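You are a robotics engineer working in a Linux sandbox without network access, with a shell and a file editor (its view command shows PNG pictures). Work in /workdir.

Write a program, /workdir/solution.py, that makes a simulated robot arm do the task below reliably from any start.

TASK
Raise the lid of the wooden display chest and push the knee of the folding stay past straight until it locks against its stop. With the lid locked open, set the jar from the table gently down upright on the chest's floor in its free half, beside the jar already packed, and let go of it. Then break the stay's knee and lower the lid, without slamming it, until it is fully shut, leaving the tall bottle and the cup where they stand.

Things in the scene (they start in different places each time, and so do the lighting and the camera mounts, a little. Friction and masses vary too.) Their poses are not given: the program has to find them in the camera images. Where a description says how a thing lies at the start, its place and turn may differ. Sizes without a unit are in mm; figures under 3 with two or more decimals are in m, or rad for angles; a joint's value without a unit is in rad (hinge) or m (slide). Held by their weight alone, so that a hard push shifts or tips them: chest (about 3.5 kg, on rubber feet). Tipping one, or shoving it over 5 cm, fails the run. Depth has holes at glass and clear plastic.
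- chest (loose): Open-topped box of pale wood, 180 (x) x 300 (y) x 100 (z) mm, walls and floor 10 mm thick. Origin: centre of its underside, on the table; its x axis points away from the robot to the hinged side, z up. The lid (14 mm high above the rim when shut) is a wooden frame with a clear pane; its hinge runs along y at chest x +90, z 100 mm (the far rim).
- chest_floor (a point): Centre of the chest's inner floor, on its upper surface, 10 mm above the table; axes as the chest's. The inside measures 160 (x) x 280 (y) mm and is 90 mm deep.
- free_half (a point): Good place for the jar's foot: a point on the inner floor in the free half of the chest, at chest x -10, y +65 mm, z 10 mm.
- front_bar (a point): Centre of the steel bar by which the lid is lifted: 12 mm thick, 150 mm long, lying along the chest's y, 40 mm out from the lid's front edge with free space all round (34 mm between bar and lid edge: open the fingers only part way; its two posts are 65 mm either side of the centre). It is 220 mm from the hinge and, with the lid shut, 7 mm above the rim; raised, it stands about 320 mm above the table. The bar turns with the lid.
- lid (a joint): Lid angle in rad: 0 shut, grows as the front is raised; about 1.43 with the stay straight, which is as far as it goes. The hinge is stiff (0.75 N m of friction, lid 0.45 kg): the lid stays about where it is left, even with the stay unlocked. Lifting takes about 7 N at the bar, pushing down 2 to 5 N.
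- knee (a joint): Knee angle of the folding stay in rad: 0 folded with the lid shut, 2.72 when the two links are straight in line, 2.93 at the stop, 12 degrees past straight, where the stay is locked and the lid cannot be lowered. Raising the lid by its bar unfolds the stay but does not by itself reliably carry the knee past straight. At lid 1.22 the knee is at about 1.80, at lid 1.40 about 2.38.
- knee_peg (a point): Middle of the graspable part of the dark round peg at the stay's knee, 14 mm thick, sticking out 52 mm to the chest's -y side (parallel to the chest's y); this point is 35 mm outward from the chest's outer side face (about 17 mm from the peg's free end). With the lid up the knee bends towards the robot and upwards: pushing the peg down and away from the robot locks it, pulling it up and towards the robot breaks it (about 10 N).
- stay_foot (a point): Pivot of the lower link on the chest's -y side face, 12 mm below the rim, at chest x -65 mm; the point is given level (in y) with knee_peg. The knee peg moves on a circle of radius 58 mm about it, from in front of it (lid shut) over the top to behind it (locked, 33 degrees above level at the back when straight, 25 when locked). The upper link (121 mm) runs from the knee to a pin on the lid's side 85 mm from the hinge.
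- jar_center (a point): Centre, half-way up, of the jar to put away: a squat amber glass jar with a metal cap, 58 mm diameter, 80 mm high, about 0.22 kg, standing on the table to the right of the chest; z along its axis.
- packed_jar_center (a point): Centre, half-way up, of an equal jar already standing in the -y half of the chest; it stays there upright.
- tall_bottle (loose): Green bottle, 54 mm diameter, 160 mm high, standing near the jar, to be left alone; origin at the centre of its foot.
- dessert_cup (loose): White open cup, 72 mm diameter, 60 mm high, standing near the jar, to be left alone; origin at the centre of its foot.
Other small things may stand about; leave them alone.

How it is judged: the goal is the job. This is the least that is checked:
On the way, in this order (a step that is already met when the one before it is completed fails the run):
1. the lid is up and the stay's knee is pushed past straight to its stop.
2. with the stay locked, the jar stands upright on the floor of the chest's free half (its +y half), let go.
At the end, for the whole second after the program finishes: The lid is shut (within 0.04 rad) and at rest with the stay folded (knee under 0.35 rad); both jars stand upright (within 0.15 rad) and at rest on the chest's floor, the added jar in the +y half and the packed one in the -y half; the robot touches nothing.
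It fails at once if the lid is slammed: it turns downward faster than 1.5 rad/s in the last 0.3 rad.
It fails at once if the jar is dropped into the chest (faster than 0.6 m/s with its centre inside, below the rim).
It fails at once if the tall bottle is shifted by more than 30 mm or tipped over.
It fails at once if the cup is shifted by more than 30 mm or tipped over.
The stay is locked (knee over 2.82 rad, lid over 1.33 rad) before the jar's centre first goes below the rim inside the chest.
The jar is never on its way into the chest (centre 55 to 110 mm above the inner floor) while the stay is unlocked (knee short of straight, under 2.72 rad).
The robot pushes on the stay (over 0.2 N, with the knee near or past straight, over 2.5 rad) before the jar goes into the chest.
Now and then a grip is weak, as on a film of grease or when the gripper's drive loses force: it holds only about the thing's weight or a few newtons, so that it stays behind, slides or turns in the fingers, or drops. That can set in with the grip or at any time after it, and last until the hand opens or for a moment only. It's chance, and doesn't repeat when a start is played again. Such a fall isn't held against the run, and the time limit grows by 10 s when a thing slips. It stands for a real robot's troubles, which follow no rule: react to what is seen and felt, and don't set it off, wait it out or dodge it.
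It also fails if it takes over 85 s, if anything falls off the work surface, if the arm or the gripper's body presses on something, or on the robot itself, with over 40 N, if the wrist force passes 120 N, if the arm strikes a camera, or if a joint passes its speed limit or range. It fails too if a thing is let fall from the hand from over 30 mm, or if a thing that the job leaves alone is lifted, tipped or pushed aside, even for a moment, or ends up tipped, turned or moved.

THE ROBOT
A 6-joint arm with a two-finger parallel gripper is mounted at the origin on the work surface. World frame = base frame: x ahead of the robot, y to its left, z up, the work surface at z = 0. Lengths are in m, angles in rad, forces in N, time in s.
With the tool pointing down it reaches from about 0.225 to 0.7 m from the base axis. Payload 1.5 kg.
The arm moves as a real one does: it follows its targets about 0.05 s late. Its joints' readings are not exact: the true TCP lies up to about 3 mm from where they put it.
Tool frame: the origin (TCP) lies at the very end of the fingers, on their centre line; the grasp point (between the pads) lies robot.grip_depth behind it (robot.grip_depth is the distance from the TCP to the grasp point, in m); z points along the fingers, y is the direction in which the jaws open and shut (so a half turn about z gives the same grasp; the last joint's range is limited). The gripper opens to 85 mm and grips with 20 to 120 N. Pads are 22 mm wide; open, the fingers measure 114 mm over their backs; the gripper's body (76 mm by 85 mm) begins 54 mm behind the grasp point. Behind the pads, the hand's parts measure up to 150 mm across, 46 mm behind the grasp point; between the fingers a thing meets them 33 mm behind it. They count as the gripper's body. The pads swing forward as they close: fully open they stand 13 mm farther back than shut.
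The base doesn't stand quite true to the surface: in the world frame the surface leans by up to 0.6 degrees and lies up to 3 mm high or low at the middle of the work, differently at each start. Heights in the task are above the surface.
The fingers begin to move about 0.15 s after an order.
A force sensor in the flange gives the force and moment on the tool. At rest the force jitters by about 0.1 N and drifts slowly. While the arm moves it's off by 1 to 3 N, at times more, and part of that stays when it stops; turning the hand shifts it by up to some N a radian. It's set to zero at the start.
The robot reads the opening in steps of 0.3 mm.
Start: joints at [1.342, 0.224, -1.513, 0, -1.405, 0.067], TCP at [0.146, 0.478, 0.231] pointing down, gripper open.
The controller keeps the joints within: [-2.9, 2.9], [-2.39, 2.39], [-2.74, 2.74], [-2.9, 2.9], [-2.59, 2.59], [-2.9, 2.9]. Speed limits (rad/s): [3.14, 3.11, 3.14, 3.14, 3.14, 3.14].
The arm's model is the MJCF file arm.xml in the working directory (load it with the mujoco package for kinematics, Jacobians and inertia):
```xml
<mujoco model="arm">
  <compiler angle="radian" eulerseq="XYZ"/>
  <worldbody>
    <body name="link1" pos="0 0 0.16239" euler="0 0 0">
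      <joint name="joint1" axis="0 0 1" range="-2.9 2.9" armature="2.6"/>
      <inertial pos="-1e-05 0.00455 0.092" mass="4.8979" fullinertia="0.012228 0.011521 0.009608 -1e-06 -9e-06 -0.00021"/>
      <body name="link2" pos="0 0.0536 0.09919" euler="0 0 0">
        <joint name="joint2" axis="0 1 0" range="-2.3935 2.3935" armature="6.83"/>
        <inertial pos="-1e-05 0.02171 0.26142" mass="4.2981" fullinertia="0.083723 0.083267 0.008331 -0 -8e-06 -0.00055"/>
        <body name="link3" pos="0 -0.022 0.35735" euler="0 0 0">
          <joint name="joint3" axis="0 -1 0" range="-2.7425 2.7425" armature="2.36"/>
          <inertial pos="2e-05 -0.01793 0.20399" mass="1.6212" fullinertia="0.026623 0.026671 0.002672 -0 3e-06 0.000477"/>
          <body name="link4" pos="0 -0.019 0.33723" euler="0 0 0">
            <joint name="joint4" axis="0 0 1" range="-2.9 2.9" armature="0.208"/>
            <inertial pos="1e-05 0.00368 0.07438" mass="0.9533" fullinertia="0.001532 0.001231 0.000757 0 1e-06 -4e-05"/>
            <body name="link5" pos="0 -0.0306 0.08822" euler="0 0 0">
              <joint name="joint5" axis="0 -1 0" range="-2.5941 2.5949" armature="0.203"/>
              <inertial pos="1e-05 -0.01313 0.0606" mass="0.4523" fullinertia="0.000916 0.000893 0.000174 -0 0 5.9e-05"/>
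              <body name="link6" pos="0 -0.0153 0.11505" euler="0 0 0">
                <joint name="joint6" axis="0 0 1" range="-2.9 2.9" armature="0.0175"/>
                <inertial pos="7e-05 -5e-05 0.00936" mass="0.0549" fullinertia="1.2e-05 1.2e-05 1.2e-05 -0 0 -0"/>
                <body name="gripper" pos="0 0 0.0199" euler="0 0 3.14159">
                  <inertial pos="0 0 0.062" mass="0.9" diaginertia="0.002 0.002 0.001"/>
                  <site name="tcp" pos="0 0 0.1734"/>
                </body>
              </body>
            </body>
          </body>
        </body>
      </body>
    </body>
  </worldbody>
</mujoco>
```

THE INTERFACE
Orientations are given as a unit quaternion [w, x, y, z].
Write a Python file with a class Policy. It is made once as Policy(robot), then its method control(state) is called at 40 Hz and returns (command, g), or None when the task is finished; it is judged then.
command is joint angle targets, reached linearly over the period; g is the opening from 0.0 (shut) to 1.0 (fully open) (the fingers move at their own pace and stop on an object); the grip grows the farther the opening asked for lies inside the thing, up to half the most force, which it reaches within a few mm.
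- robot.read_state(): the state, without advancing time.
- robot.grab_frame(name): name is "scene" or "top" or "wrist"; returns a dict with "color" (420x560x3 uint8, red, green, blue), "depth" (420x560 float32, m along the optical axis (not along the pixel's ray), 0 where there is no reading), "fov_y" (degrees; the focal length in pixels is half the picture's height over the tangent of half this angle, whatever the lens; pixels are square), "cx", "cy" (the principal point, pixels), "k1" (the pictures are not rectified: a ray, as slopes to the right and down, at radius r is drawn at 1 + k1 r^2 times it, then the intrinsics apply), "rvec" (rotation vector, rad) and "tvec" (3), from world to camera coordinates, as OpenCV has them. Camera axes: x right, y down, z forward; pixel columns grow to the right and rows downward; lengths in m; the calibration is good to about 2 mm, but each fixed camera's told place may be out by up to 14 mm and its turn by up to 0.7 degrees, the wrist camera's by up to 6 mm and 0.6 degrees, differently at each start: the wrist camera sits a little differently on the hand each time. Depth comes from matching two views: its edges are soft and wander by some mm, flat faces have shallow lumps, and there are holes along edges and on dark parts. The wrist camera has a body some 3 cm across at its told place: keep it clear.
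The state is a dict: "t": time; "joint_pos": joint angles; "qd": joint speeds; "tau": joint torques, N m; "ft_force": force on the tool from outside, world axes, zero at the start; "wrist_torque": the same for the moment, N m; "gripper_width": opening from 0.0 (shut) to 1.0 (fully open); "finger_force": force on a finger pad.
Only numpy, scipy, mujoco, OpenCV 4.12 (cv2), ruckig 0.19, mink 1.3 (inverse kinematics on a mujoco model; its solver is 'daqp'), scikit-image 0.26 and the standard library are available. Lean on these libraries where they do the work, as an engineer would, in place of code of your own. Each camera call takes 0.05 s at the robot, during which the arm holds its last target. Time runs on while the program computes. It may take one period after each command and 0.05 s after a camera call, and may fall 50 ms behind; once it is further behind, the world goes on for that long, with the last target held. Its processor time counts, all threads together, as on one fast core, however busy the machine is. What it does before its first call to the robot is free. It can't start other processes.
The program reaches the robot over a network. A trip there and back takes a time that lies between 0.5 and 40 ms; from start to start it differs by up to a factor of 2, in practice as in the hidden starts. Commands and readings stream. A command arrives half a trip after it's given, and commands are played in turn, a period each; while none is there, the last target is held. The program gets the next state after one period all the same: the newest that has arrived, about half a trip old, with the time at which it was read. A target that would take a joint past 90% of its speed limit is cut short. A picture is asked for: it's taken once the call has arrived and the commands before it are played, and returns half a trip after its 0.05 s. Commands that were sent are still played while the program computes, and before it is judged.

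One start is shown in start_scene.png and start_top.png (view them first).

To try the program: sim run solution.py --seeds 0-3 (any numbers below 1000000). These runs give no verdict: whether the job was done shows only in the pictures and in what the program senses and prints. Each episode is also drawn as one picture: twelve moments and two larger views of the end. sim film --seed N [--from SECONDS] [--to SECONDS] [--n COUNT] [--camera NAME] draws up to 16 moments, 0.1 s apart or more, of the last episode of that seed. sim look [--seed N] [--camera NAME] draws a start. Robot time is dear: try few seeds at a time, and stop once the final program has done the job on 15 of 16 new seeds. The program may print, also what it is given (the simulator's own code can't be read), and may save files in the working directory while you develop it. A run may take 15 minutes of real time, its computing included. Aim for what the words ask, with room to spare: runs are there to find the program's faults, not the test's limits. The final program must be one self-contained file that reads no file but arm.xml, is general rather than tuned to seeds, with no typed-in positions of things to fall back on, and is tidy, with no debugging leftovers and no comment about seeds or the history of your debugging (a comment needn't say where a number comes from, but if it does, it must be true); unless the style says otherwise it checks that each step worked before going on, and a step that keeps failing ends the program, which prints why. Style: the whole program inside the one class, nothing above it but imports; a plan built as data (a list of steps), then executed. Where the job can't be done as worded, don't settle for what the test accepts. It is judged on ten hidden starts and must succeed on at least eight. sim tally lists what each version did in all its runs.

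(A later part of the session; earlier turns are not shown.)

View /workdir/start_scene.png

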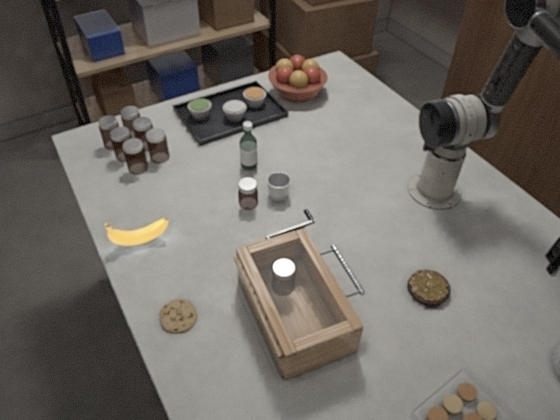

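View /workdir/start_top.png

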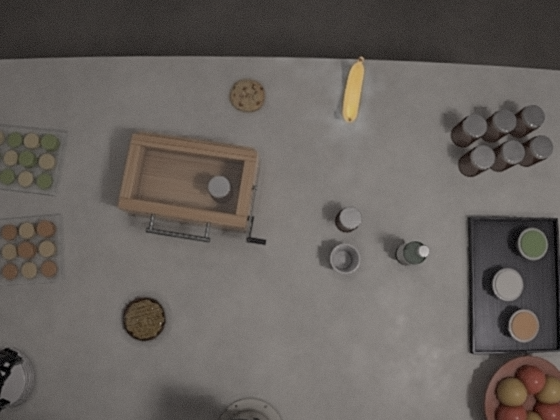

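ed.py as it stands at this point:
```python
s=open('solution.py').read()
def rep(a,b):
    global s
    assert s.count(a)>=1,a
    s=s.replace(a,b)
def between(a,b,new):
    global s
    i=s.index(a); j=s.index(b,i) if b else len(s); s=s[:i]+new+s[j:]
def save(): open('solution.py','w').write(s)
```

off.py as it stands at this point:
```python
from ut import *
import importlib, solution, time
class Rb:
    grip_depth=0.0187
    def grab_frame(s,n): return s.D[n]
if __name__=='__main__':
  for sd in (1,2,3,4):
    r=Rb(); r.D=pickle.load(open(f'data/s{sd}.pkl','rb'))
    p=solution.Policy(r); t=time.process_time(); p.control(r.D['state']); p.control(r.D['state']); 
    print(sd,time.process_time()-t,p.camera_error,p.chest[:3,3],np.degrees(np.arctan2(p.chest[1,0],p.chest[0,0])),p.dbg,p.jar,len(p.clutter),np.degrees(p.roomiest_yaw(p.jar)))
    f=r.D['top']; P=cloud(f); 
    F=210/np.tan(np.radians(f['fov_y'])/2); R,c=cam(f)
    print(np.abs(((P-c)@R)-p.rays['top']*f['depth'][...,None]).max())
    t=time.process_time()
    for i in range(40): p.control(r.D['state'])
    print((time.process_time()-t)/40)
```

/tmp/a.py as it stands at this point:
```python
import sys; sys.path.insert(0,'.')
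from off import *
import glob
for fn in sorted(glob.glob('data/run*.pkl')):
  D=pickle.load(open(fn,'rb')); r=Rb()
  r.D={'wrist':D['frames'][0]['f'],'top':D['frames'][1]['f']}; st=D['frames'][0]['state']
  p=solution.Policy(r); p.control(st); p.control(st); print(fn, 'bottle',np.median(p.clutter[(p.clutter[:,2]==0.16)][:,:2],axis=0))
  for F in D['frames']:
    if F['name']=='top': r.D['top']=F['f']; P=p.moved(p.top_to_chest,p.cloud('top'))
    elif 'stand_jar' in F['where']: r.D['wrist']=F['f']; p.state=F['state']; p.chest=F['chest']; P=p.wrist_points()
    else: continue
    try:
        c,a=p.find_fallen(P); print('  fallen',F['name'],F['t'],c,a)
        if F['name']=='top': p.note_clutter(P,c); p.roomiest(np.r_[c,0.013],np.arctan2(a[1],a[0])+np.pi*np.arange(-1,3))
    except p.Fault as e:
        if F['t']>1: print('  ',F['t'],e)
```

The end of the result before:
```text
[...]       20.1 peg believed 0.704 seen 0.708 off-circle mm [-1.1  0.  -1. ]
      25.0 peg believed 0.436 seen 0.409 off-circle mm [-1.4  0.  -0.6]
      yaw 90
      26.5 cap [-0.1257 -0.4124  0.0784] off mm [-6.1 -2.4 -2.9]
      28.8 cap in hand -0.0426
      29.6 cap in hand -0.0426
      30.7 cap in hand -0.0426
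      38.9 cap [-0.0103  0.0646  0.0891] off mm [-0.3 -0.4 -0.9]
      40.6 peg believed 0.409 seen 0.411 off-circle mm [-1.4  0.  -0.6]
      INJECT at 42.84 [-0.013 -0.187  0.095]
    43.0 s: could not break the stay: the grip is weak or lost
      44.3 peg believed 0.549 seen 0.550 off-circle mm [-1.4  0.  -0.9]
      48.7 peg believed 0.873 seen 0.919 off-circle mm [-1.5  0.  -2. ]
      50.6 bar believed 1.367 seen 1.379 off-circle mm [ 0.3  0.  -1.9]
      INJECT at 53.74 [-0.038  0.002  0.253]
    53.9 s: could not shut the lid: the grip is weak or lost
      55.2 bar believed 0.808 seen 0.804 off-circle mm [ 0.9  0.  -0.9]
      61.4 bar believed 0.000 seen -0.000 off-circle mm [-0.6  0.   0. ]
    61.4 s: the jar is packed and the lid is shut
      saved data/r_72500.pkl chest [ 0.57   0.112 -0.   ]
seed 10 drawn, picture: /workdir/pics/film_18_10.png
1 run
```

```bash
cd /workdir; cat -n solution.py; awk 'length>105' solution.py | wc -l
```

```text
     1	import cv2
     2	import mink
     3	import mujoco
     4	import numpy as np
     5	import ruckig
     6	from scipy import ndimage
     7	from scipy.optimize import least_squares
     8	from scipy.spatial import KDTree
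     9	from scipy.spatial.transform import Rotation
    10	
    11	
    12	class Policy:
    13	    """Opens the chest, locks its stay, packs the jar and shuts the chest again.
    14	
    15	    A hand pose is [x, y, z, lean x, lean y, yaw] in the world frame: the TCP, the rotation
    16	    vector that leans the fingers off the vertical, and the heading of the camera's side of the
    17	    hand. Things are described in the chest's frame. Whatever takes time is a generator that
    18	    yields once per control period.
    19	    """
    20	
    21	    class Fault(Exception):
    22	        """A step did not work; the message says why."""
    23	
    24	    PERIOD = 0.025
    25	    TRIES = 4
    26	    JAW_SPAN = 0.085
    27	    PAD_HALF_WIDTH = 0.011
    28	    FIRM_GRIP = 45              # a full grip presses each pad with about 60 N
    29	    CAMERA_OFFSET = 0.071
    30	    # Boxes round the fingers, their linkage, the body and the camera: the middle (x) and half
    31	    # sizes (x, y) in the tool frame, and how far behind the TCP they begin.
    32	    HAND = [(0.0, 0.014, 0.057, 0.0), (0.0, 0.02, 0.075, 0.05), (0.0, 0.038, 0.043, 0.07),
    33	            (CAMERA_OFFSET, 0.02, 0.02, 0.12)]
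    34	    WRIST_TURN = 2.6            # largest heading of the hand relative to the arm's
    35	    REACH = (0.225, 0.7)
    36	
    37	    PANE_SIZE = (0.126, 0.245)
    38	    LID_TOP = 0.114
    39	    RIM = 0.1
    40	    FLOOR = 0.01
    41	    FREE_HALF = np.array([-0.01, 0.065])
    42	    JAR_RADIUS = 0.029
    43	    JAR_HEIGHT = 0.08
    44	    JAR_GRIP = 0.042            # how far the fingers reach down from the jar's top
    45	    JAR_HANG = JAR_HEIGHT - JAR_GRIP
    46	    HEADROOM = 0.035            # under the carried jar
    47	    JAR_OPENING = 0.08
    48	    LANE = -0.19                # the x at which the jar is carried past the chest's front
    49	    LOW = 0.024                 # flatter things are in the way of neither hand nor jar
    50	    CAP_RADIUS = 0.026
    51	    BOTTLE_RADIUS = 0.027
    52	    BOTTLE_HEIGHT = 0.16
    53	    # Top edges of the open chest: front wall, side wall, upper link, peg and lid.
    54	    OPEN_CHEST = [((-0.09, 0.15, 0.1), (-0.09, -0.15, 0.1)),
    55	                  ((-0.09, -0.15, 0.1), (0.09, -0.15, 0.1)),
    56	                  ((-0.012, -0.17, 0.12), (0.09, -0.17, 0.195)),
    57	                  ((-0.012, -0.17, 0.12), (-0.012, -0.202, 0.12)),
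    58	                  ((0.06, -0.15, 0.28), (0.1, -0.15, 0.28))]
    59	
    60	    # The bar and the peg are cranks: rods along the chest's y that circle a pivot (x, z).
    61	    # At angle a the rod lies in the direction zero + sense * a, counted from x towards z.
    62	    # The bar's angle is the lid's; the peg's is that of the stay's lower link above level.
    63	    # The hand leans by lean[0] + lean[1] * a. It turns with the peg: friction on so short a
    64	    # crank would call for a pull that lifts the chest's side.
    65	    CRANKS = {
    66	        "bar": dict(pivot=(0.09, 0.1), radius=0.22, zero=np.pi - 0.032, sense=-1, y=0.0,
    67	                    seen=(-0.05, 0.05), thickness=0.012, opening=0.03, depth=0.022, lean=(0.17, 0)),
    68	        "peg": dict(pivot=(-0.065, 0.088), radius=0.058, zero=0.0, sense=1, y=-0.187,
    69	                    seen=(-0.197, -0.175), thickness=0.014, opening=0.036, depth=0.02, lean=(-0.4, 1)),
    70	    }
    71	    MOST_LEAN = 0.45            # beyond this the wrist comes near its singularity
    72	    HOVER = 0.09
    73	    LID_RAISED = 1.36
    74	    PEG_RAISED = np.radians(50)
    75	    PEG_LOCKED = np.radians(25)
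    76	
    77	    def __init__(self, robot):
    78	        self.robot = robot
    79	        cv2.setNumThreads(1)
    80	        model = mujoco.MjModel.from_xml_path("arm.xml")
    81	        self.target = mink.Configuration(model)
    82	        self.measured = mink.Configuration(model)
    83	        self.task = mink.FrameTask("tcp", "site", position_cost=1.0, orientation_cost=0.3)
    84	        self.limits = [mink.ConfigurationLimit(model, min_distance_from_limits=0.03)]
    85	        self.rays = {}
    86	        self.camera_error = np.zeros(3)
    87	        self.angle = {"bar": 0.0, "peg": self.PEG_RAISED}
    88	        self.opening = self.JAW_SPAN
    89	        self.engaged = None
    90	        self.state = self.pose = self.tare = self.chest = self.top_to_chest = None
    91	        self.home = self.jar = self.clutter = None
    92	
    93	        # Each step: what it is for, what to do, and how to tell that it worked.
    94	        self.plan = [
    95	            ("survey the table", self.survey, None),
    96	            ("measure the chest", self.measure_chest, None),
    97	            ("measure the bar", self.measure_bar, None),
    98	            ("raise the lid", self.raise_lid, lambda: self.check_crank("bar", 1.3, 1.5)),
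    99	            ("lock the stay", self.lock_stay, lambda: self.check_crank("peg", 0.3, 0.51)),
   100	            ("pack the jar", self.pack_jar, self.check_jar),
   101	            ("break the stay", self.break_stay, lambda: self.check_crank("peg", 0.77, 1.6)),
   102	            ("shut the lid", self.shut_lid, lambda: self.check_crank("bar", -0.05, 0.02)),
   103	        ]
   104	        self.run = self.execute()
   105	
   106	    def control(self, state):
   107	        self.state = state
   108	        if self.pose is None:
   109	            self.target.update(state["joint_pos"])
   110	            hand = self.hand()
   111	            self.pose = np.r_[hand[:3, 3], 0.0, 0.0, np.arctan2(hand[1, 0], hand[0, 0])]
   112	            self.home = self.pose.copy()
   113	            self.zero_force()
   114	        try:
   115	            next(self.run)
   116	        except StopIteration:
   117	            return None
   118	        return self.solve(self.pose), self.opening / self.JAW_SPAN
   119	
   120	    def execute(self):
   121	        for name, action, check in self.plan:
   122	            for _ in range(self.TRIES):
   123	                try:
   124	                    yield from action()
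   125	                    yield from self.let_go()
   126	                    if check:
   127	                        yield from check()
   128	                    break
   129	                except self.Fault as fault:
   130	                    reason = fault
   131	                    print(f"{self.state['t']:.1f} s: could not {name}: {reason}")
   132	                    yield from self.let_go()
   133	            else:
   134	                print(f"Giving up: {self.TRIES} tries to {name} failed, the last as {reason}")
   135	                return
   136	        print(f"{self.state['t']:.1f} s: the jar is packed and the lid is shut")
   137	
   138	    # ---------------------------------------------------------------- steps
   139	
   140	    def survey(self):
   141	        """Find the chest and the jar roughly from above, and calibrate the wrist camera."""
   142	        yield
   143	        self.calibrate_wrist()
   144	        points = self.cloud("top")
   145	        level = self.levelling(points)
   146	        self.chest = self.find_chest(self.moved(level, points), 0.003)
   147	        self.top_to_chest = np.linalg.inv(self.chest) @ level
   148	        if not self.find_jar(self.moved(self.top_to_chest, points)):
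   149	            raise self.Fault("no jar is in sight")
   150	
   151	    def measure_chest(self):
   152	        yield from self.move(self.at([-0.02, 0.0, 0.35], yaw=0.0))
   153	        yield from self.settle()
   154	        self.chest = self.chest @ self.find_chest(self.wrist_points(), 0.0015)
   155	
   156	    def measure_bar(self):
   157	        """Trim the chest's frame by the shut lid's bar, seen as the rods will be from now on."""
   158	        yield from self.hover("bar")
   159	        error = self.find_crank("bar") - self.crank_point("bar", 0.0)
   160	        self.angle["bar"] = 0.0
   161	        if np.linalg.norm(error) > 0.012:
   162	            raise self.Fault("the bar is not where a shut lid has it")
   163	        self.chest = self.chest @ self.transform(np.eye(3), error)
   164	
   165	    def raise_lid(self):
   166	        yield from self.take_crank("bar")
   167	        yield from self.turn_crank("bar", self.LID_RAISED, speed=0.11, limit=18)
   168	
   169	    def lock_stay(self):
   170	        yield from self.take_crank("peg")
   171	        if self.angle["peg"] > self.PEG_LOCKED + 0.1:
   172	            yield from self.turn_crank("peg", self.PEG_LOCKED + 0.05, speed=0.03, limit=25)
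   173	        stopped = yield from self.turn_crank("peg", self.PEG_LOCKED - 0.15, speed=0.008, limit=20)
   174	        self.angle["peg"] = max(self.angle["peg"], self.PEG_LOCKED)
   175	        if not stopped:
   176	            raise self.Fault("the knee's stop was not felt")
   177	
   178	    def break_stay(self):
   179	        yield from self.take_crank("peg")
   180	        yield from self.turn_crank("peg", self.PEG_RAISED, speed=0.02, limit=22)
   181	
   182	    def shut_lid(self):
   183	        yield from self.take_crank("bar")
   184	        if self.angle["bar"] > 0.1:
   185	            yield from self.turn_crank("bar", 0.03, speed=0.11, limit=15)
   186	        yield from self.turn_crank("bar", -0.08, speed=0.015, limit=12)
   187	        self.angle["bar"] = max(self.angle["bar"], 0.0)
   188	
   189	    def pack_jar(self):
   190	        if self.jar is None:
   191	            yield from self.travel(self.home)
   192	            yield from self.settle()
   193	            points = self.moved(self.top_to_chest, self.cloud("top"))
   194	            if not self.find_jar(points):
   195	                yield from self.stand_jar_up(points)
   196	        if self.in_chest(self.jar):
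   197	            print("The jar has fallen into the free half and stands upright")
   198	            return
   199	        cap = yield from self.grip_jar()
   200	        yield from self.lift_jar(cap)
   201	        yield from self.place_jar(cap)
   202	
   203	    def check_crank(self, name, low, high):
   204	        yield from self.settle()
   205	        self.find_crank(name)
   206	        if not low < self.angle[name] < high:
   207	            raise self.Fault(f"the {name} stands at {self.angle[name]:.2f} rad")
   208	
   209	    def check_jar(self):
   210	        yield from self.travel(self.at([-0.055, self.FREE_HALF[1], 0.22], np.radians(110)))
   211	        yield from self.settle()
   212	        expected, self.jar = self.jar, None
   213	        _, y, z = self.find_cap(expected)
   214	        if y < 0.01 or abs(z - self.FLOOR - self.JAR_HEIGHT) > 0.007:
   215	            raise self.Fault("it does not stand on the floor of the free half")
   216	
   217	    # ---------------------------------------------------------------- the bar and the peg
   218	
   219	    def crank_point(self, name, angle):
   220	        crank = self.CRANKS[name]
   221	        a = crank["zero"] + crank["sense"] * angle
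   222	        x, z = crank["pivot"] + crank["radius"] * np.array([np.cos(a), np.sin(a)])
   223	        return np.array([x, crank["y"], z])
   224	
   225	    def crank_pose(self, name, angle, back=0.0, rod=None):
   226	        """The pose that holds the rod at this angle, or stands so far back from holding it."""
   227	        crank = self.CRANKS[name]
   228	        rod = self.crank_point(name, angle) if rod is None else rod
   229	        lean = min(crank["lean"][0] + crank["lean"][1] * angle, self.MOST_LEAN)
   230	        along = np.array([np.sin(lean), 0.0, -np.cos(lean)])
   231	        return self.at(rod + (crank["depth"] - back) * along, np.pi / 2, (lean, 0))
   232	
   233	    def hover(self, name):
   234	        self.opening = self.CRANKS[name]["opening"]
   235	        yield from self.travel(self.crank_pose(name, self.angle[name], self.HOVER))
   236	        yield from self.settle()
   237	
   238	    def take_crank(self, name):
   239	        crank = self.CRANKS[name]
   240	        yield from self.hover(name)
   241	        rod = self.find_crank(name)
   242	        self.zero_force()
   243	        self.engaged = (crank["opening"], self.HOVER)
   244	        way_in = [self.crank_pose(name, self.angle[name], back, rod) for back in (0.055, 0.0)]
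   245	        yield from self.move(*way_in, speed=0.12, watch=self.expect_free)
   246	        yield from self.grip(crank["thickness"])
   247	
   248	    def turn_crank(self, name, goal, speed, limit):
   249	        """Carry the held rod round to the goal, giving way to forces across its path.
   250	
   251	        Returns True if it stopped short because the rod resisted with the limit force.
   252	        """
   253	        crank = self.CRANKS[name]
   254	        start = self.angle[name]
   255	        direction = np.sign(goal - start)
   256	        for distance, in self.profile([abs(goal - start) * crank["radius"]], [speed], [0.25]):
   257	            angle = start + direction * distance / crank["radius"]
   258	            chord = self.crank_point(name, angle + 0.01 * direction) - self.crank_point(name, angle)
   259	            tangent = self.chest[:3, :3] @ chord / np.linalg.norm(chord)
   260	            force = self.force()
   261	            self.expect_firm()
   262	            if -force @ tangent > limit:
   263	                return True
   264	            self.pose += self.crank_pose(name, angle) - self.crank_pose(name, self.angle[name])
   265	            self.give_way(force - (force @ tangent) * tangent)
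   266	            self.angle[name] = angle
   267	            yield
   268	        return False
   269	
   270	    # ---------------------------------------------------------------- the jar
   271	
   272	    @staticmethod
   273	    def in_chest(point):
   274	        return abs(point[0]) < 0.08 and abs(point[1]) < 0.14
   275	
   276	    def in_reach(self, point):
   277	        distance = np.hypot(*self.at([*point[:2], 0.0], 0.0)[:2])
   278	        return self.REACH[0] < distance < self.REACH[1]
   279	
   280	    def grip_jar(self):
   281	        """Grip the jar from above; returns where its cap was. Its place is then open to doubt."""
   282	        cap, self.jar = self.jar, None
   283	        down = np.array([0, 0, -self.JAR_GRIP])
   284	        yaw = self.roomiest(cap + down, np.radians(np.arange(-180, 270, 7.5)))
   285	        yield from self.look_down(cap[:2], yaw)
   286	        cap = self.find_cap(cap)
   287	        yield from self.grip_from_above(cap + down, yaw)
   288	        return cap
   289	
   290	    def look_down(self, place, yaw):
   291	        self.opening = self.JAR_OPENING
   292	        yield from self.travel(self.at([*place, 0.21], yaw))
< truncated lines 293-472 >
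...lf.opening, distance), self.engaged = self.engaged, None
   473	        yield from self.wait(0.4)
   474	        away = self.pose.copy()
   475	        away[:3] -= distance * self.orientation(away)[:, 2]
   476	        yield from self.move(away)
   477	
   478	    # ---------------------------------------------------------------- motion
   479	
   480	    def at(self, point, yaw, lean=(0.0, 0.0)):
   481	        """The pose for a point, a heading and the fingers' lean to x and y, in the chest's frame."""
   482	        heading = np.arctan2(self.chest[1, 0], self.chest[0, 0])
   483	        return np.r_[self.moved(self.chest, np.asarray(point)),
   484	                     self.chest[:2, :2] @ [lean[1], -lean[0]], heading + yaw]
   485	
   486	    def at_height(self, height):
   487	        """The present pose, with the TCP this high above the table."""
   488	        return np.r_[self.pose[:2], self.chest[2, 3] + height, self.pose[3:]]
   489	
   490	    @staticmethod
   491	    def orientation(pose):
   492	        turn = Rotation.from_rotvec([*pose[3:5], 0]) * Rotation.from_euler("ZX", [pose[5], np.pi])
   493	        return turn.as_matrix()
   494	
   495	    def solve(self, pose):
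   496	        turn = mink.SO3.from_matrix(self.orientation(pose))
   497	        self.task.set_target(mink.SE3.from_rotation_and_translation(turn, pose[:3]))
   498	        for _ in range(3):
   499	            step = mink.solve_ik(self.target, [self.task], 1.0, "daqp", 1e-5, limits=self.limits)
   500	            self.target.integrate_inplace(step, 1.0)
   501	        return self.target.q
   502	
   503	    def profile(self, change, speed, acceleration):
   504	        """Samples, a period apart, of a smooth straight motion from rest to rest."""
   505	        count = len(change)
   506	        request = ruckig.InputParameter(count)
   507	        request.synchronization = ruckig.Synchronization.Phase
   508	        request.current_position = [0.0] * count
   509	        request.target_position = list(change)
   510	        request.max_velocity = list(speed)
   511	        request.max_acceleration = list(acceleration)
   512	        request.max_jerk = [8 * a for a in acceleration]
   513	        trajectory = ruckig.Trajectory(count)
   514	        ruckig.Ruckig(count).calculate(request, trajectory)
   515	        times = np.arange(1, trajectory.duration // self.PERIOD + 2) * self.PERIOD
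   516	        return np.array([trajectory.at_time(min(t, trajectory.duration))[0] for t in times])
   517	
   518	    def move(self, *poses, speed=0.35, acceleration=1.2, watch=None):
   519	        """Move in straight lines through the poses, rounding the corners between them."""
   520	        steps = np.zeros((0, 6))
   521	        for change in np.diff([self.pose, *poses], axis=0):
   522	            leg = self.profile(change, [speed] * 3 + [0.7, 0.7, 1.6], [acceleration] * 3 + [4.0, 4.0, 6.0])
   523	            leg = np.diff(leg, axis=0, prepend=0)
   524	            overlap = min(12, len(steps) // 2, len(leg) // 2)
   525	            steps[len(steps) - overlap:] += leg[:overlap]
   526	            steps = np.vstack([steps, leg[overlap:]])
   527	        for step in steps:
   528	            if watch:
   529	                watch()
   530	            self.pose += step
   531	            yield
   532	
   533	    def travel(self, goal):
   534	        """Go to a pose at the height of the higher end: first up, or last down."""
   535	        if np.allclose(goal, self.pose, atol=0.02):
   536	            return
   537	        corner = (goal if goal[2] < self.pose[2] else self.pose).copy()
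   538	        corner[2] = max(goal[2], self.pose[2])
   539	        yield from self.move(corner, goal)
   540	
   541	    def wait(self, seconds):
   542	        for _ in range(round(seconds / self.PERIOD)):
   543	            yield
   544	
   545	    def settle(self):
   546	        yield from self.wait(0.2)
   547	
   548	    # ---------------------------------------------------------------- vision
   549	
   550	    @staticmethod
   551	    def transform(turn, shift):
   552	        return np.block([[turn, np.reshape(shift, (3, 1))], [np.eye(4)[3]]])
   553	
   554	    @staticmethod
   555	    def moved(transform, points):
   556	        return np.einsum("ij,...j->...i", transform[:3, :3], points) + transform[:3, 3]
   557	
   558	    def cloud(self, camera):
   559	        """A camera's depth readings as world points, without those on soft edges."""
   560	        frame = self.robot.grab_frame(camera)
   561	        depth = frame["depth"]
   562	        if camera not in self.rays:
   563	            rows, columns = depth.shape
   564	            focal = rows / 2 / np.tan(np.radians(frame["fov_y"]) / 2)
   565	            lens = np.array([[focal, 0, frame["cx"]], [0, focal, frame["cy"]], [0, 0, 1]])
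   566	            slopes = cv2.initInverseRectificationMap(lens, np.array([frame["k1"], 0, 0, 0]), np.eye(3),
   567	                                                     np.eye(3), (columns, rows), cv2.CV_32FC1)
   568	            self.rays[camera] = np.dstack([*slopes, np.ones_like(depth)])
   569	        window = np.ones((3, 3), np.uint8)
   570	        spread = cv2.dilate(depth, window) - cv2.erode(np.where(depth > 0, depth, 9), window)
   571	        good = (depth > 0) & (spread < 0.025 * depth)
   572	        view = self.transform(Rotation.from_rotvec(frame["rvec"]).as_matrix(), frame["tvec"])
   573	        return self.moved(np.linalg.inv(view), self.rays[camera][good] * depth[good, None])
   574	
   575	    def calibrate_wrist(self):
   576	        """Measure how far the wrist camera is off sideways from where it sees the open pads."""
   577	        self.camera_error = np.zeros(3)
   578	        points = self.tool_points()
   579	        points = points[np.all(np.abs(points - [0, 0, -0.032]) < [0.02, 0.06, 0.01], axis=1)]
   580	        errors = []
   581	        for side in (1, -1):
   582	            pad = points[side * points[:, 1] > 0.03]
   583	            if len(pad) < 200:
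   584	                raise self.Fault("the wrist camera does not see the fingers")
   585	            inner = np.median(pad[np.abs(pad[:, 0]) < 0.004, 1])
   586	            flank = pad[np.abs(side * (pad[:, 1] - inner) - 0.004) < 0.002]
   587	            errors.append([np.median(flank[:, 0]) - self.PAD_HALF_WIDTH, inner, 0.0])
   588	        self.camera_error = np.mean(errors, axis=0)
   589	
   590	    def tool_points(self):
   591	        """What the wrist camera sees, in the tool frame."""
   592	        return self.moved(np.linalg.inv(self.hand()), self.cloud("wrist")) - self.camera_error
   593	
   594	    def wrist_points(self):
   595	        """What the wrist camera sees beyond the fingers, in the chest's frame."""
   596	        points = self.tool_points()
   597	        return self.moved(np.linalg.inv(self.chest) @ self.hand(), points[points[:, 2] > 0.012])
   598	
   599	    def cap_in_hand(self):
   600	        """The tool z of the held jar's top; that of the fingertips if it is not seen."""
   601	        points = self.tool_points()
   602	        cap = points[np.all(np.abs(points - [0.008, 0, -0.02]) < [0.012, 0.012, 0.032], axis=1)]
   603	        return np.median(cap[:, 2]) if len(cap) > 50 else 0.0
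   604	
   605	    def levelling(self, points):
   606	        """The transform that puts the table, as a camera sees it, at z = 0."""
   607	        sample = points[::80]
   608	        rows = np.c_[sample[:, :2], np.ones(len(sample))]
   609	        plane = np.zeros(3)
   610	        for band in (0.04, 0.015, 0.006):
   611	            table = np.abs(sample[:, 2] - rows @ plane) < band
   612	            plane = np.linalg.lstsq(rows[table], sample[table, 2], rcond=None)[0]
   613	        turn = Rotation.from_rotvec([-plane[1], plane[0], 0])
   614	        return self.transform(turn.as_matrix(), [0, 0, -plane[2]])
   615	
   616	    @staticmethod
   617	    def patches(points, cell, thinnest, holes=False):
   618	        """The areas that the points cover seen from above (or enclose), each as an xy array."""
   619	        if len(points) == 0:
   620	            return []
   621	        corner = points[:, :2].min(axis=0) - 10 * cell
   622	        index = np.round((points[:, :2] - corner) / cell).astype(int)
   623	        grid = np.zeros(index.max(axis=0) + 10, np.uint8)
   624	        grid[tuple(index.T)] = 1
   625	        grid = cv2.morphologyEx(grid, cv2.MORPH_CLOSE, np.ones((3, 3)))
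   626	        area = ndimage.binary_fill_holes(grid).astype(np.uint8) - (grid if holes else 0)
   627	        disc = cv2.getStructuringElement(cv2.MORPH_ELLIPSE, (int(thinnest / cell) | 1,) * 2)
   628	        labels, _ = ndimage.label(cv2.morphologyEx(area, cv2.MORPH_OPEN, disc))
   629	        return [corner + cell * np.transpose(cells)
   630	                for cells in ndimage.value_indices(labels, ignore_value=0).values()]
   631	
   632	    def find_chest(self, points, cell):
   633	        """The chest's frame, from the hole that the pane of its shut lid leaves in the depth."""
   634	        high = points[np.abs(points[:, 2] - self.LID_TOP) < 0.015]
   635	        for pane in self.patches(high, cell, 0.01, holes=True):
   636	            variance, axes = np.linalg.eigh(np.cov(pane.T))
   637	            if np.allclose(np.sqrt(12 * variance), self.PANE_SIZE, atol=0.02):
   638	                centre = pane.mean(axis=0)
   639	                top = np.median(high[np.linalg.norm(high[:, :2] - centre, axis=1) < 0.16, 2])
   640	                turn = Rotation.from_euler("z", np.arctan(axes[1, 0] / axes[0, 0]))
   641	                return self.transform(turn.as_matrix(), [*centre, top - self.LID_TOP])
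   642	        raise self.Fault("no shut chest is in sight")
   643	
   644	    def find_crank(self, name):
   645	        """Find the rod with the wrist camera; note its angle and return its middle."""
   646	        crank = self.CRANKS[name]
   647	        points = self.wrist_points()
   648	        points = points[(points[:, 1] > crank["seen"][0]) & (points[:, 1] < crank["seen"][1])]
   649	        arm = points[:, [0, 2]] - crank["pivot"]
   650	        arm = arm[(np.abs(np.linalg.norm(arm, axis=1) - crank["radius"]) < 0.016) & (arm[:, 1] > -0.005)]
   651	        if len(arm) < 60:
   652	            raise self.Fault(f"the {name} is not in sight")
   653	        radius = crank["thickness"] / 2
   654	        fit = least_squares(lambda centre: np.linalg.norm(arm - centre, axis=1) - radius,
   655	                            np.median(arm, axis=0) - [0, radius], loss="cauchy", f_scale=0.001).x
   656	        self.angle[name] = crank["sense"] * (np.arctan2(fit[0], -fit[1]) % (2 * np.pi) - np.pi / 2 - crank["zero"])
   657	        x, z = fit + crank["pivot"]
   658	        return np.array([x, crank["y"], z])
   659	
   660	    def caps(self, points, cell):
   661	        """Centres of the discs with the size and height of a jar's cap that stand clear."""
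   662	        layer = points[np.abs(points[:, 2] - self.JAR_HEIGHT - self.FLOOR / 2) < 0.015]
   663	        found = []
   664	        for patch in self.patches(layer, cell, 0.02):
   665	            centre = patch.mean(axis=0)
   666	            radii = 2 * np.sqrt(np.linalg.eigvalsh(np.cov(patch.T)))
   667	            if np.all(np.abs(radii - self.CAP_RADIUS) < 0.007):
   668	                distance = np.linalg.norm(points[:, :2] - centre, axis=1)
   669	                top = points[distance < 0.018, 2]
   670	                around = points[np.abs(distance - 0.043) < 0.007, 2]
   671	                if len(top) > 50 and np.std(top) < 0.006 and np.sum(around < 0.04) > 0.3 * len(around):
   672	                    found.append(np.r_[centre, np.median(top)])
   673	        return found
   674	
   675	    def find_jar(self, points):
   676	        """Note where the upright jar's cap is, from the top camera's points; False if nowhere."""
   677	        caps = [cap for cap in self.caps(points, 0.003)
   678	                if self.in_reach(cap) and not (self.in_chest(cap) and cap[1] < 0)]
   679	        if caps:
   680	            self.jar = min(caps, key=lambda cap: np.hypot(*cap[:2]))
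   681	            self.note_clutter(points, self.jar[:2])
   682	        return bool(caps)
   683	
   684	    def find_fallen(self, points):
   685	        """The centre of the jar lying on the table, and the direction to its cap.
   686	
   687	        It shows as a hole in the table with no readings in the middle and the cap at one end.
   688	        """
   689	        for hole in self.patches(points[np.abs(points[:, 2]) < self.LOW], 0.003, 0.03, holes=True):
   690	            centre = hole.mean(axis=0)
   691	            size = np.sqrt(12 * np.linalg.eigvalsh(np.cov(hole.T)))
   692	            if np.allclose(size, [0.06, 0.084], atol=0.016) and self.in_reach(centre):
   693	                distance = np.linalg.norm(points[:, :2] - centre, axis=1)
   694	                cap = points[(distance < 0.048) & (points[:, 2] > self.LOW + 0.005)]
   695	                low = len(cap) > 10 and np.median(cap[:, 2]) < 0.06 and points[distance < 0.08, 2].max() < 0.13
   696	                if low and np.sum(distance < 0.015) < 5:
   697	                    axis = cap[:, :2].mean(axis=0) - centre
   698	                    return centre, axis / np.linalg.norm(axis)
   699	        raise self.Fault("it neither stands nor lies clear on the table")
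   700	
   701	    def note_clutter(self, points, jar):
   702	        """Keep points on the tops of all that the hand and the jar must stay clear of."""
   703	        others = points[(points[:, 2] > self.LOW)
   704	                        & np.any(np.abs(points[:, :2]) > [0.145, 0.21], axis=1)
   705	                        & (np.linalg.norm(points[:, :2] - jar, axis=1) > 0.048)]
   706	        # Glass gives no depth, so the bottle is filled in below its cap.
   707	        around = np.linspace(0, 2 * np.pi, 24)
   708	        ring = self.BOTTLE_RADIUS * np.c_[np.cos(around), np.sin(around)]
   709	        tops = others[np.abs(others[:, 2] - self.BOTTLE_HEIGHT) < 0.015]
   710	        bottles = [np.c_[patch.mean(axis=0) + ring, np.full(len(ring), self.BOTTLE_HEIGHT)]
   711	                   for patch in self.patches(tops, 0.003, 0.006)]
   712	        edges = [np.linspace(start, end, 30) for start, end in self.OPEN_CHEST]
   713	        self.clutter = np.vstack([others, *bottles, *edges])
   714	
   715	    def find_cap(self, expected):
   716	        """The middle of the jar's top, looked for with the wrist camera near where it should be."""
   717	        points = self.wrist_points()
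   718	        caps = self.caps(points[np.linalg.norm(points[:, :2] - expected[:2], axis=1) < 0.075], 0.001)
   719	        if not caps:
   720	            raise self.Fault("it does not stand where it should")
   721	        return min(caps, key=lambda cap: np.linalg.norm(cap - expected))
3
```

```bash
cd /workdir; python - <<'E'
from ed import *
rep("REACH = (0.225, 0.7)","REACH = (0.225, 0.73)       # with an allowance for the top camera's error")
rep('''                    if check:
                        yield from check()
                    break
''','''                    if check:
                        seen = yield from check()
                        print(f"{self.state['t']:.1f} s: {name}: done, {seen}")
                    break
''')
rep('''        if not low < self.angle[name] < high:
            raise self.Fault(f"the {name} stands at {self.angle[name]:.2f} rad")
''','''        seen = f"the {name} stands at {self.angle[name]:.3f} rad"
        if not low < self.angle[name] < high:
            raise self.Fault(seen)
        return seen
''')
rep('''        _, y, z = self.find_cap(expected)
        if y < 0.01 or abs(z - self.FLOOR - self.JAR_HEIGHT) > 0.007:
            raise self.Fault("it does not stand on the floor of the free half")
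''','''        cap = self.find_cap(expected)
        seen = f"its cap is at {np.round(1000 * cap).astype(int)} mm in the chest"
        if cap[1] < 0.01 or abs(cap[2] - self.FLOOR - self.JAR_HEIGHT) > 0.007:
            raise self.Fault(seen)
        return seen
''')
rep('''        if self.in_chest(self.jar):
            print("The jar has fallen into the free half and stands upright")
            return
        cap = yield from self.grip_jar()
        yield from self.lift_jar(cap)
        yield from self.place_jar(cap)
''','''        if not self.in_chest(self.jar):
            cap = yield from self.grip_jar()
            yield from self.lift_jar(cap)
            yield from self.place_jar(cap)
''')
rep('''    def pack_jar(self):
''','''    def pack_jar(self):
        """Put the jar in the chest; if its place is in doubt, first look for it from above."""
''')
rep("for distance, in","for (distance,) in")
rep('''            leg = self.profile(change, [speed] * 3 + [0.7, 0.7, 1.6], [acceleration] * 3 + [4.0, 4.0, 6.0])
''','''            leg = self.profile(change, [speed] * 3 + [0.7, 0.7, 1.6],
                               [acceleration] * 3 + [4.0, 4.0, 6.0])
''')
rep('''        self.angle[name] = crank["sense"] * (np.arctan2(fit[0], -fit[1]) % (2 * np.pi) - np.pi / 2 - crank["zero"])
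''','''        direction = np.pi / 2 - np.arctan2(*fit)
        self.angle[name] = crank["sense"] * (direction - crank["zero"])
''')
rep('''                low = len(cap) > 10 and np.median(cap[:, 2]) < 0.06 and points[distance < 0.08, 2].max() < 0.13
                if low and np.sum(distance < 0.015) < 5:
''','''                if (len(cap) > 10 and np.median(cap[:, 2]) < 0.06 and np.sum(distance < 0.015) < 5
                        and points[distance < 0.08, 2].max() < self.BOTTLE_HEIGHT - 0.03):
''')
rep("        # Each step: what it is for, what to do, and how to tell that it worked.\n","        # Each step: what it is for, what to do, and a look afterwards to see that it worked.\n        # The measuring steps test their own results.\n")
rep("        self.engaged = None\n","        self.engaged = None         # (opening, distance) that frees the fingers from a thing\n")
rep("self.patches(tops, 0.003, 0.006)","self.patches(tops, 0.003, 0.003)")
save()
E
sed -n 296,480p solution.py
cat > /tmp/a.py <<'E'
import sys; sys.path.insert(0,'.')
from off import *
import glob
for fn in sorted(glob.glob('data/run*.pkl')):
  D=pickle.load(open(fn,'rb')); r=Rb()
  r.D={'wrist':D['frames'][0]['f'],'top':D['frames'][1]['f']}; st=D['frames'][0]['state']
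  p=solution.Policy(r); p.control(st); p.control(st); b=p.clutter[p.clutter[:,2]==0.16]; t=p.clutter[(abs(p.clutter[:,2]-0.16)<0.015)&(p.clutter[:,2]!=0.16)&(p.clutter[:,1]<-0.21)]
  out=[]
  for F in D['frames']:
    if 'find_crank' in F['where']:
      r.D['wrist']=F['f']; p.state=F['state']; p.chest=F['chest']
      try: p.find_crank('peg' if 'stay' in F['where'] else 'bar') ; out.append(round(p.angle['peg' if 'stay' in F['where'] else 'bar'],2))
      except p.Fault: pass
  print(fn,len(t),b[:,:2].reshape(-1,24,2).mean(1).round(3).tolist(),np.array(out))
E
python /tmp/a.py
```

```text
        self.opening = self.JAR_OPENING
        yield from self.travel(self.at([*place, 0.21], yaw))
        yield from self.settle()

    def grip_from_above(self, tcp, yaw):
        self.zero_force()
        self.engaged = (self.JAR_OPENING, 0.17)
        yield from self.move(self.at([*tcp[:2], 0.19], yaw), self.at(tcp, yaw), speed=0.2,
                             watch=self.expect_free)
        yield from self.grip(2 * self.JAR_RADIUS)

    def route(self, cap):
        """The corners of the jar's way round the stay and in over the front wall."""
        return np.array([cap[:2], [self.LANE, max(cap[1], -0.24)], [self.LANE, self.FREE_HALF[1]],
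                         self.FREE_HALF])

    def clear_height(self, route):
        """How high the jar's underside must be to pass over all that stands along a route."""
        way = KDTree(np.linspace(route[:-1], route[1:], 30).reshape(-1, 2))
        passed = way.query(self.clutter[:, :2], distance_upper_bound=0.07)[0] < np.inf
        return self.clutter[passed, 2].max(initial=self.LOW) + self.HEADROOM

    def lift_jar(self, cap):
        """Lift the jar, first a little and then fully; put it back if the grip is weak."""
        seated = self.cap_in_hand()
        try:
            for height in (0.025, self.clear_height(self.route(cap))):
                yield from self.carry(self.at_height(height + self.JAR_HANG), watch=self.expect_firm)
                yield from self.wait(0.1)
                if self.cap_in_hand() - seated > 0.004:
                    raise self.Fault("it slides in the fingers")
        except self.Fault:
            yield from self.set_down(cap[2] - self.JAR_GRIP)
            self.jar = cap
            raise

    def place_jar(self, cap):
        _, corner, front, inside = self.route(cap)
        over_rim = self.RIM + self.HEADROOM + self.JAR_HANG
        standing = self.FLOOR + self.JAR_HANG
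        yaw = np.radians(140)       # keeps the camera and the wide side of the hand off the lid
        yield from self.carry(self.at([*corner, self.pose[2] - self.chest[2, 3]], np.pi / 2),
                              self.at([*front, over_rim], yaw), self.at([*inside, over_rim], yaw),
                              self.at([*inside, standing + 0.04], yaw))
        yield from self.set_down(standing)
        self.jar = np.r_[inside, self.FLOOR + self.JAR_HEIGHT]

    def carry(self, *poses, watch=None):
        yield from self.move(*poses, speed=0.25, acceleration=0.7, watch=watch or self.expect_jar)

    def set_down(self, height):
        """Lower the jar until it is felt to rest, which should be with the TCP at this height."""
        resting = self.at_height(height)[2]
        if self.pose[2] > resting + 0.045:
            yield from self.carry(self.at_height(height + 0.04))
        yield from self.settle()
        self.zero_force()
        while self.pose[2] > resting - 0.008 and self.force()[2] < 3.5:
            self.expect_jar()
            self.pose[2] -= np.clip(5 * (self.pose[2] - resting), 0.01, 0.04) * self.PERIOD
            yield
        self.pose[2] = self.hand()[2, 3]

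    def stand_jar_up(self, points):
        """Lay the fallen jar along the chest's front where there is room, and tip it upright."""
        past_axis, below_top = 0.016, 0.03
        lying = self.JAR_RADIUS - past_axis
        centre, axis = self.find_fallen(points)
        self.note_clutter(points, centre)
        heading = np.arctan2(axis[1], axis[0])
        yaw = self.roomiest(np.r_[centre, lying], heading + np.pi * np.arange(-1, 3))
        camera = np.array([np.cos(yaw), np.sin(yaw)])
        yield from self.look_down(centre - self.CAMERA_OFFSET * camera, yaw)
        centre, axis = self.find_fallen(self.wrist_points())
        side = np.sign(axis @ camera)
        yaw += np.arcsin(side * (camera[0] * axis[1] - camera[1] * axis[0]))
        hold = centre + (self.JAR_HEIGHT / 2 - below_top) * axis
        yield from self.grip_from_above(np.r_[hold, lying], yaw)

        spot = self.free_spot(points, centre)
        height = self.clear_height(np.array([hold, spot])) + lying
        yield from self.carry(self.at_height(height))
        yield from self.carry(self.at([*spot, height], np.pi / 2))
        yield from self.set_down(lying)

        def aslant(height, towards):
            along = np.sqrt(0.5) * np.array([0, towards, -1])
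            return self.at(np.r_[spot, height] + past_axis * along, np.pi / 2, (0, towards * np.pi / 4))

        self.opening = self.JAR_OPENING
        yield from self.wait(0.3)
        yield from self.move(aslant(self.JAR_RADIUS, -side))
        yield from self.grip(2 * self.JAR_RADIUS)
        yield from self.carry(aslant(0.075, -side), aslant(0.075, side))
        yield from self.set_down(self.JAR_HEIGHT - below_top - past_axis * np.sqrt(0.5))
        self.engaged = (self.JAR_OPENING, self.HOVER)
        yield from self.let_go()
        self.jar = np.r_[spot, self.JAR_HEIGHT]

    def free_spot(self, points, jar):
        """The barest place on the table before the chest; of equals, the nearest to the jar."""
        things = points[(points[:, 2] > 0.009) & (np.linalg.norm(points[:, :2] - jar, axis=1) > 0.06)]
        things = KDTree(things[:, :2])
        spots = [np.array([x, y]) for x in (-0.2, -0.18) for y in np.arange(-0.04, 0.25, 0.02)]
        return min(spots, key=lambda spot: things.query_ball_point(spot, 0.075, return_length=True)
                   + 100 * np.linalg.norm(spot - jar))

    def roomiest(self, tcp, yaws):
        """Of these headings, the one that leaves the open hand most room to come down to tcp."""
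        offset = self.clutter - tcp
        offset = offset[np.hypot(offset[:, 0], offset[:, 1]) < 0.16]
        world = self.at(tcp, 0.0)
        ahead = np.arctan2(world[1], world[0]) - world[5]

        def room(yaw):
            local = Rotation.from_euler("z", -yaw).apply(offset)
            least = 0.02
            for middle, half_x, half_y, height in self.HAND:
                high = local[local[:, 2] > height - 0.012]
                gap = np.maximum(np.abs(high[:, :2] - [middle, 0]) - [half_x, half_y], 0)
                least = np.linalg.norm(gap, axis=1).min(initial=least)
            return least

        best = max(yaws[np.abs(yaws - ahead) < self.WRIST_TURN],
                   key=lambda yaw: room(yaw) - 0.002 * abs(yaw - np.pi / 2))
        if room(best) == 0:
            raise self.Fault("there is no room for the hand round it")
        return best

    # ---------------------------------------------------------------- the hand

    def hand(self):
        self.measured.update(self.state["joint_pos"])
        return self.measured.get_transform_frame_to_world("tcp", "site").as_matrix()

    def width(self):
        return self.state["gripper_width"] * self.JAW_SPAN

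    def zero_force(self):
        self.tare = np.array(self.state["ft_force"])

    def force(self):
        return self.state["ft_force"] - self.tare

    def expect_free(self):
        if np.linalg.norm(self.force()) > 12:
            raise self.Fault("the hand met something on its way")

    def expect_jar(self):
        if self.width() < self.JAR_RADIUS:
            raise self.Fault("it slipped out of the fingers")

    def expect_firm(self):
        if self.state["finger_force"] < self.FIRM_GRIP:
            raise self.Fault("the grip is weak or lost")

    def give_way(self, force):
        """Shift the hand along a force, as far as it exceeds the sensor's errors."""
        size = np.linalg.norm(force)
        if size > 2.5:
            self.pose[:3] += force / size * min(size - 2.5, 20) * 0.001 * self.PERIOD

    def grip(self, thickness):
        """Close the fingers gently, letting the thing centre the hand between them."""
        yield from self.wait(0.1)
        self.zero_force()
        while self.opening > max(thickness - 0.012, 0.0):
            self.opening = max(self.opening - 0.07 * self.PERIOD, 0.0)
            self.give_way(self.force())
            yield
        self.opening = 0.0
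        for _ in range(12):
            self.give_way(self.force())
            yield
        if abs(self.width() - thickness) > 0.007:
            raise self.Fault(f"the fingers closed to {1000 * self.width():.0f} mm")

    def let_go(self):
        """Open the fingers and back away along them, if they are round something."""
        if self.engaged is None:
            return
        (self.opening, distance), self.engaged = self.engaged, None
        yield from self.wait(0.4)
        away = self.pose.copy()
        away[:3] -= distance * self.orientation(away)[:, 2]
data/run1.pkl 68 [[-0.179, -0.621]] [ 0.01  0.    1.37  0.98  0.41  1.38 -0.  ]
data/run10.pkl 78 [[-0.482, -0.179], [-0.088, -0.53]] [ 0.01 -0.    0.61  1.37  0.95  0.71  0.41  0.55  1.38  0.8  -0.  ]
data/run11.pkl 62 [[0.061, -0.357]] [ 0.    0.    1.36  0.98  0.45  1.38 -0.  ]
data/run2.pkl 105 [[-0.52, -0.118], [-0.145, -0.425]] [0.01 0.   1.37 0.94 0.42 1.37 0.  ]
data/run3.pkl 107 [[-0.152, -0.382]] [ 0.    0.    1.36  0.97  0.44  1.38 -0.  ]
data/run4.pkl 117 [[-0.064, -0.263]] [0.01 1.33 1.12 0.48 1.38 0.01]
data/run5.pkl 60 [[-0.475, -0.113], [-0.472, -0.11], [0.084, -0.379]] [ 0.01 -0.    1.37  0.92  0.4   1.37 -0.  ]
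data/run6.pkl 83 [[-0.129, -0.463]] [0.01 0.   1.37 0.98]
data/run7.pkl 84 [[-0.121, -0.572]] [0.   0.   1.37 0.97 0.41 1.38 0.  ]
data/run8.pkl 94 [[-0.229, -0.559]] [ 0.01  0.    1.37  0.95  0.42  1.38 -0.  ]
data/run9.pkl 87 [[-0.081, -0.354]] [ 0.01 -0.    1.37  0.98  0.43  1.39 -0.  ]
```

```bash
cd /workdir; sed -i 's/self.patches(tops, 0.003, 0.003)/self.patches(tops, 0.003, 0.006)/' solution.py; md5sum solution.py; sim run solution.py --seeds 101-104 | tee f1.txt
```

```text
cb14e5ac7cd8240685a2dd699df29812  solution.py
seed 101: ran (50.38 s, 0.05 s of it while the program computed)
  peaks (forces smoothed over 0.04 s; joint_speed as a share of its limit): {'wrist_N': 26.17, 'joint_speed': 0.47}
  printed:
    11.1 s: raise the lid: done, the bar stands at 1.361 rad
    18.4 s: lock the stay: done, the peg stands at 0.442 rad
    33.6 s: pack the jar: done, its cap is at [-11  66  91] mm in the chest
    40.0 s: break the stay: done, the peg stands at 0.884 rad
    49.0 s: shut the lid: done, the bar stands at 0.000 rad
    49.0 s: the jar is packed and the lid is shut
seed 102: ran (49.42 s)
  peaks (forces smoothed over 0.04 s; joint_speed as a share of its limit): {'wrist_N': 27.08, 'joint_speed': 0.51}
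  printed:
    11.2 s: raise the lid: done, the bar stands at 1.371 rad
    18.3 s: lock the stay: done, the peg stands at 0.415 rad
    32.4 s: pack the jar: done, its cap is at [-10  67  90] mm in the chest
    38.9 s: break the stay: done, the peg stands at 0.912 rad
    48.0 s: shut the lid: done, the bar stands at -0.000 rad
    48.0 s: the jar is packed and the lid is shut
seed 103: ran (54.65 s, 0.05 s of it while the program computed)
  peaks (forces smoothed over 0.04 s; joint_speed as a share of its limit): {'wrist_N': 30.81, 'joint_speed': 0.51}
  printed:
    11.2 s: raise the lid: done, the bar stands at 1.362 rad
    18.6 s: lock the stay: done, the peg stands at 0.426 rad
    24.1 s: could not pack the jar: the grip is weak or lost
    37.6 s: pack the jar: done, its cap is at [-11  66  91] mm in the chest
    44.0 s: break the stay: done, the peg stands at 0.892 rad
    53.3 s: shut the lid: done, the bar stands at 0.000 rad
    53.3 s: the jar is packed and the lid is shut
seed 104: ran (49.42 s, 0.06 s of it while the program computed)
  peaks (forces smoothed over 0.04 s; joint_speed as a share of its limit): {'wrist_N': 27.84, 'joint_speed': 0.59}
  printed:
    11.1 s: raise the lid: done, the bar stands at 1.370 rad
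    18.3 s: lock the stay: done, the peg stands at 0.401 rad
    32.7 s: pack the jar: done, its cap is at [-10  66  90] mm in the chest
    39.2 s: break the stay: done, the peg stands at 0.910 rad
    48.0 s: shut the lid: done, the bar stands at 0.000 rad
    48.0 s: the jar is packed and the lid is shut
seed 101 drawn, picture: /workdir/pics/film_22_101.png
seed 102 drawn, picture: /workdir/pics/film_22_102.png
seed 103 drawn, picture: /workdir/pics/film_22_103.png
seed 104 drawn, picture: /workdir/pics/film_22_104.png
4 run
```

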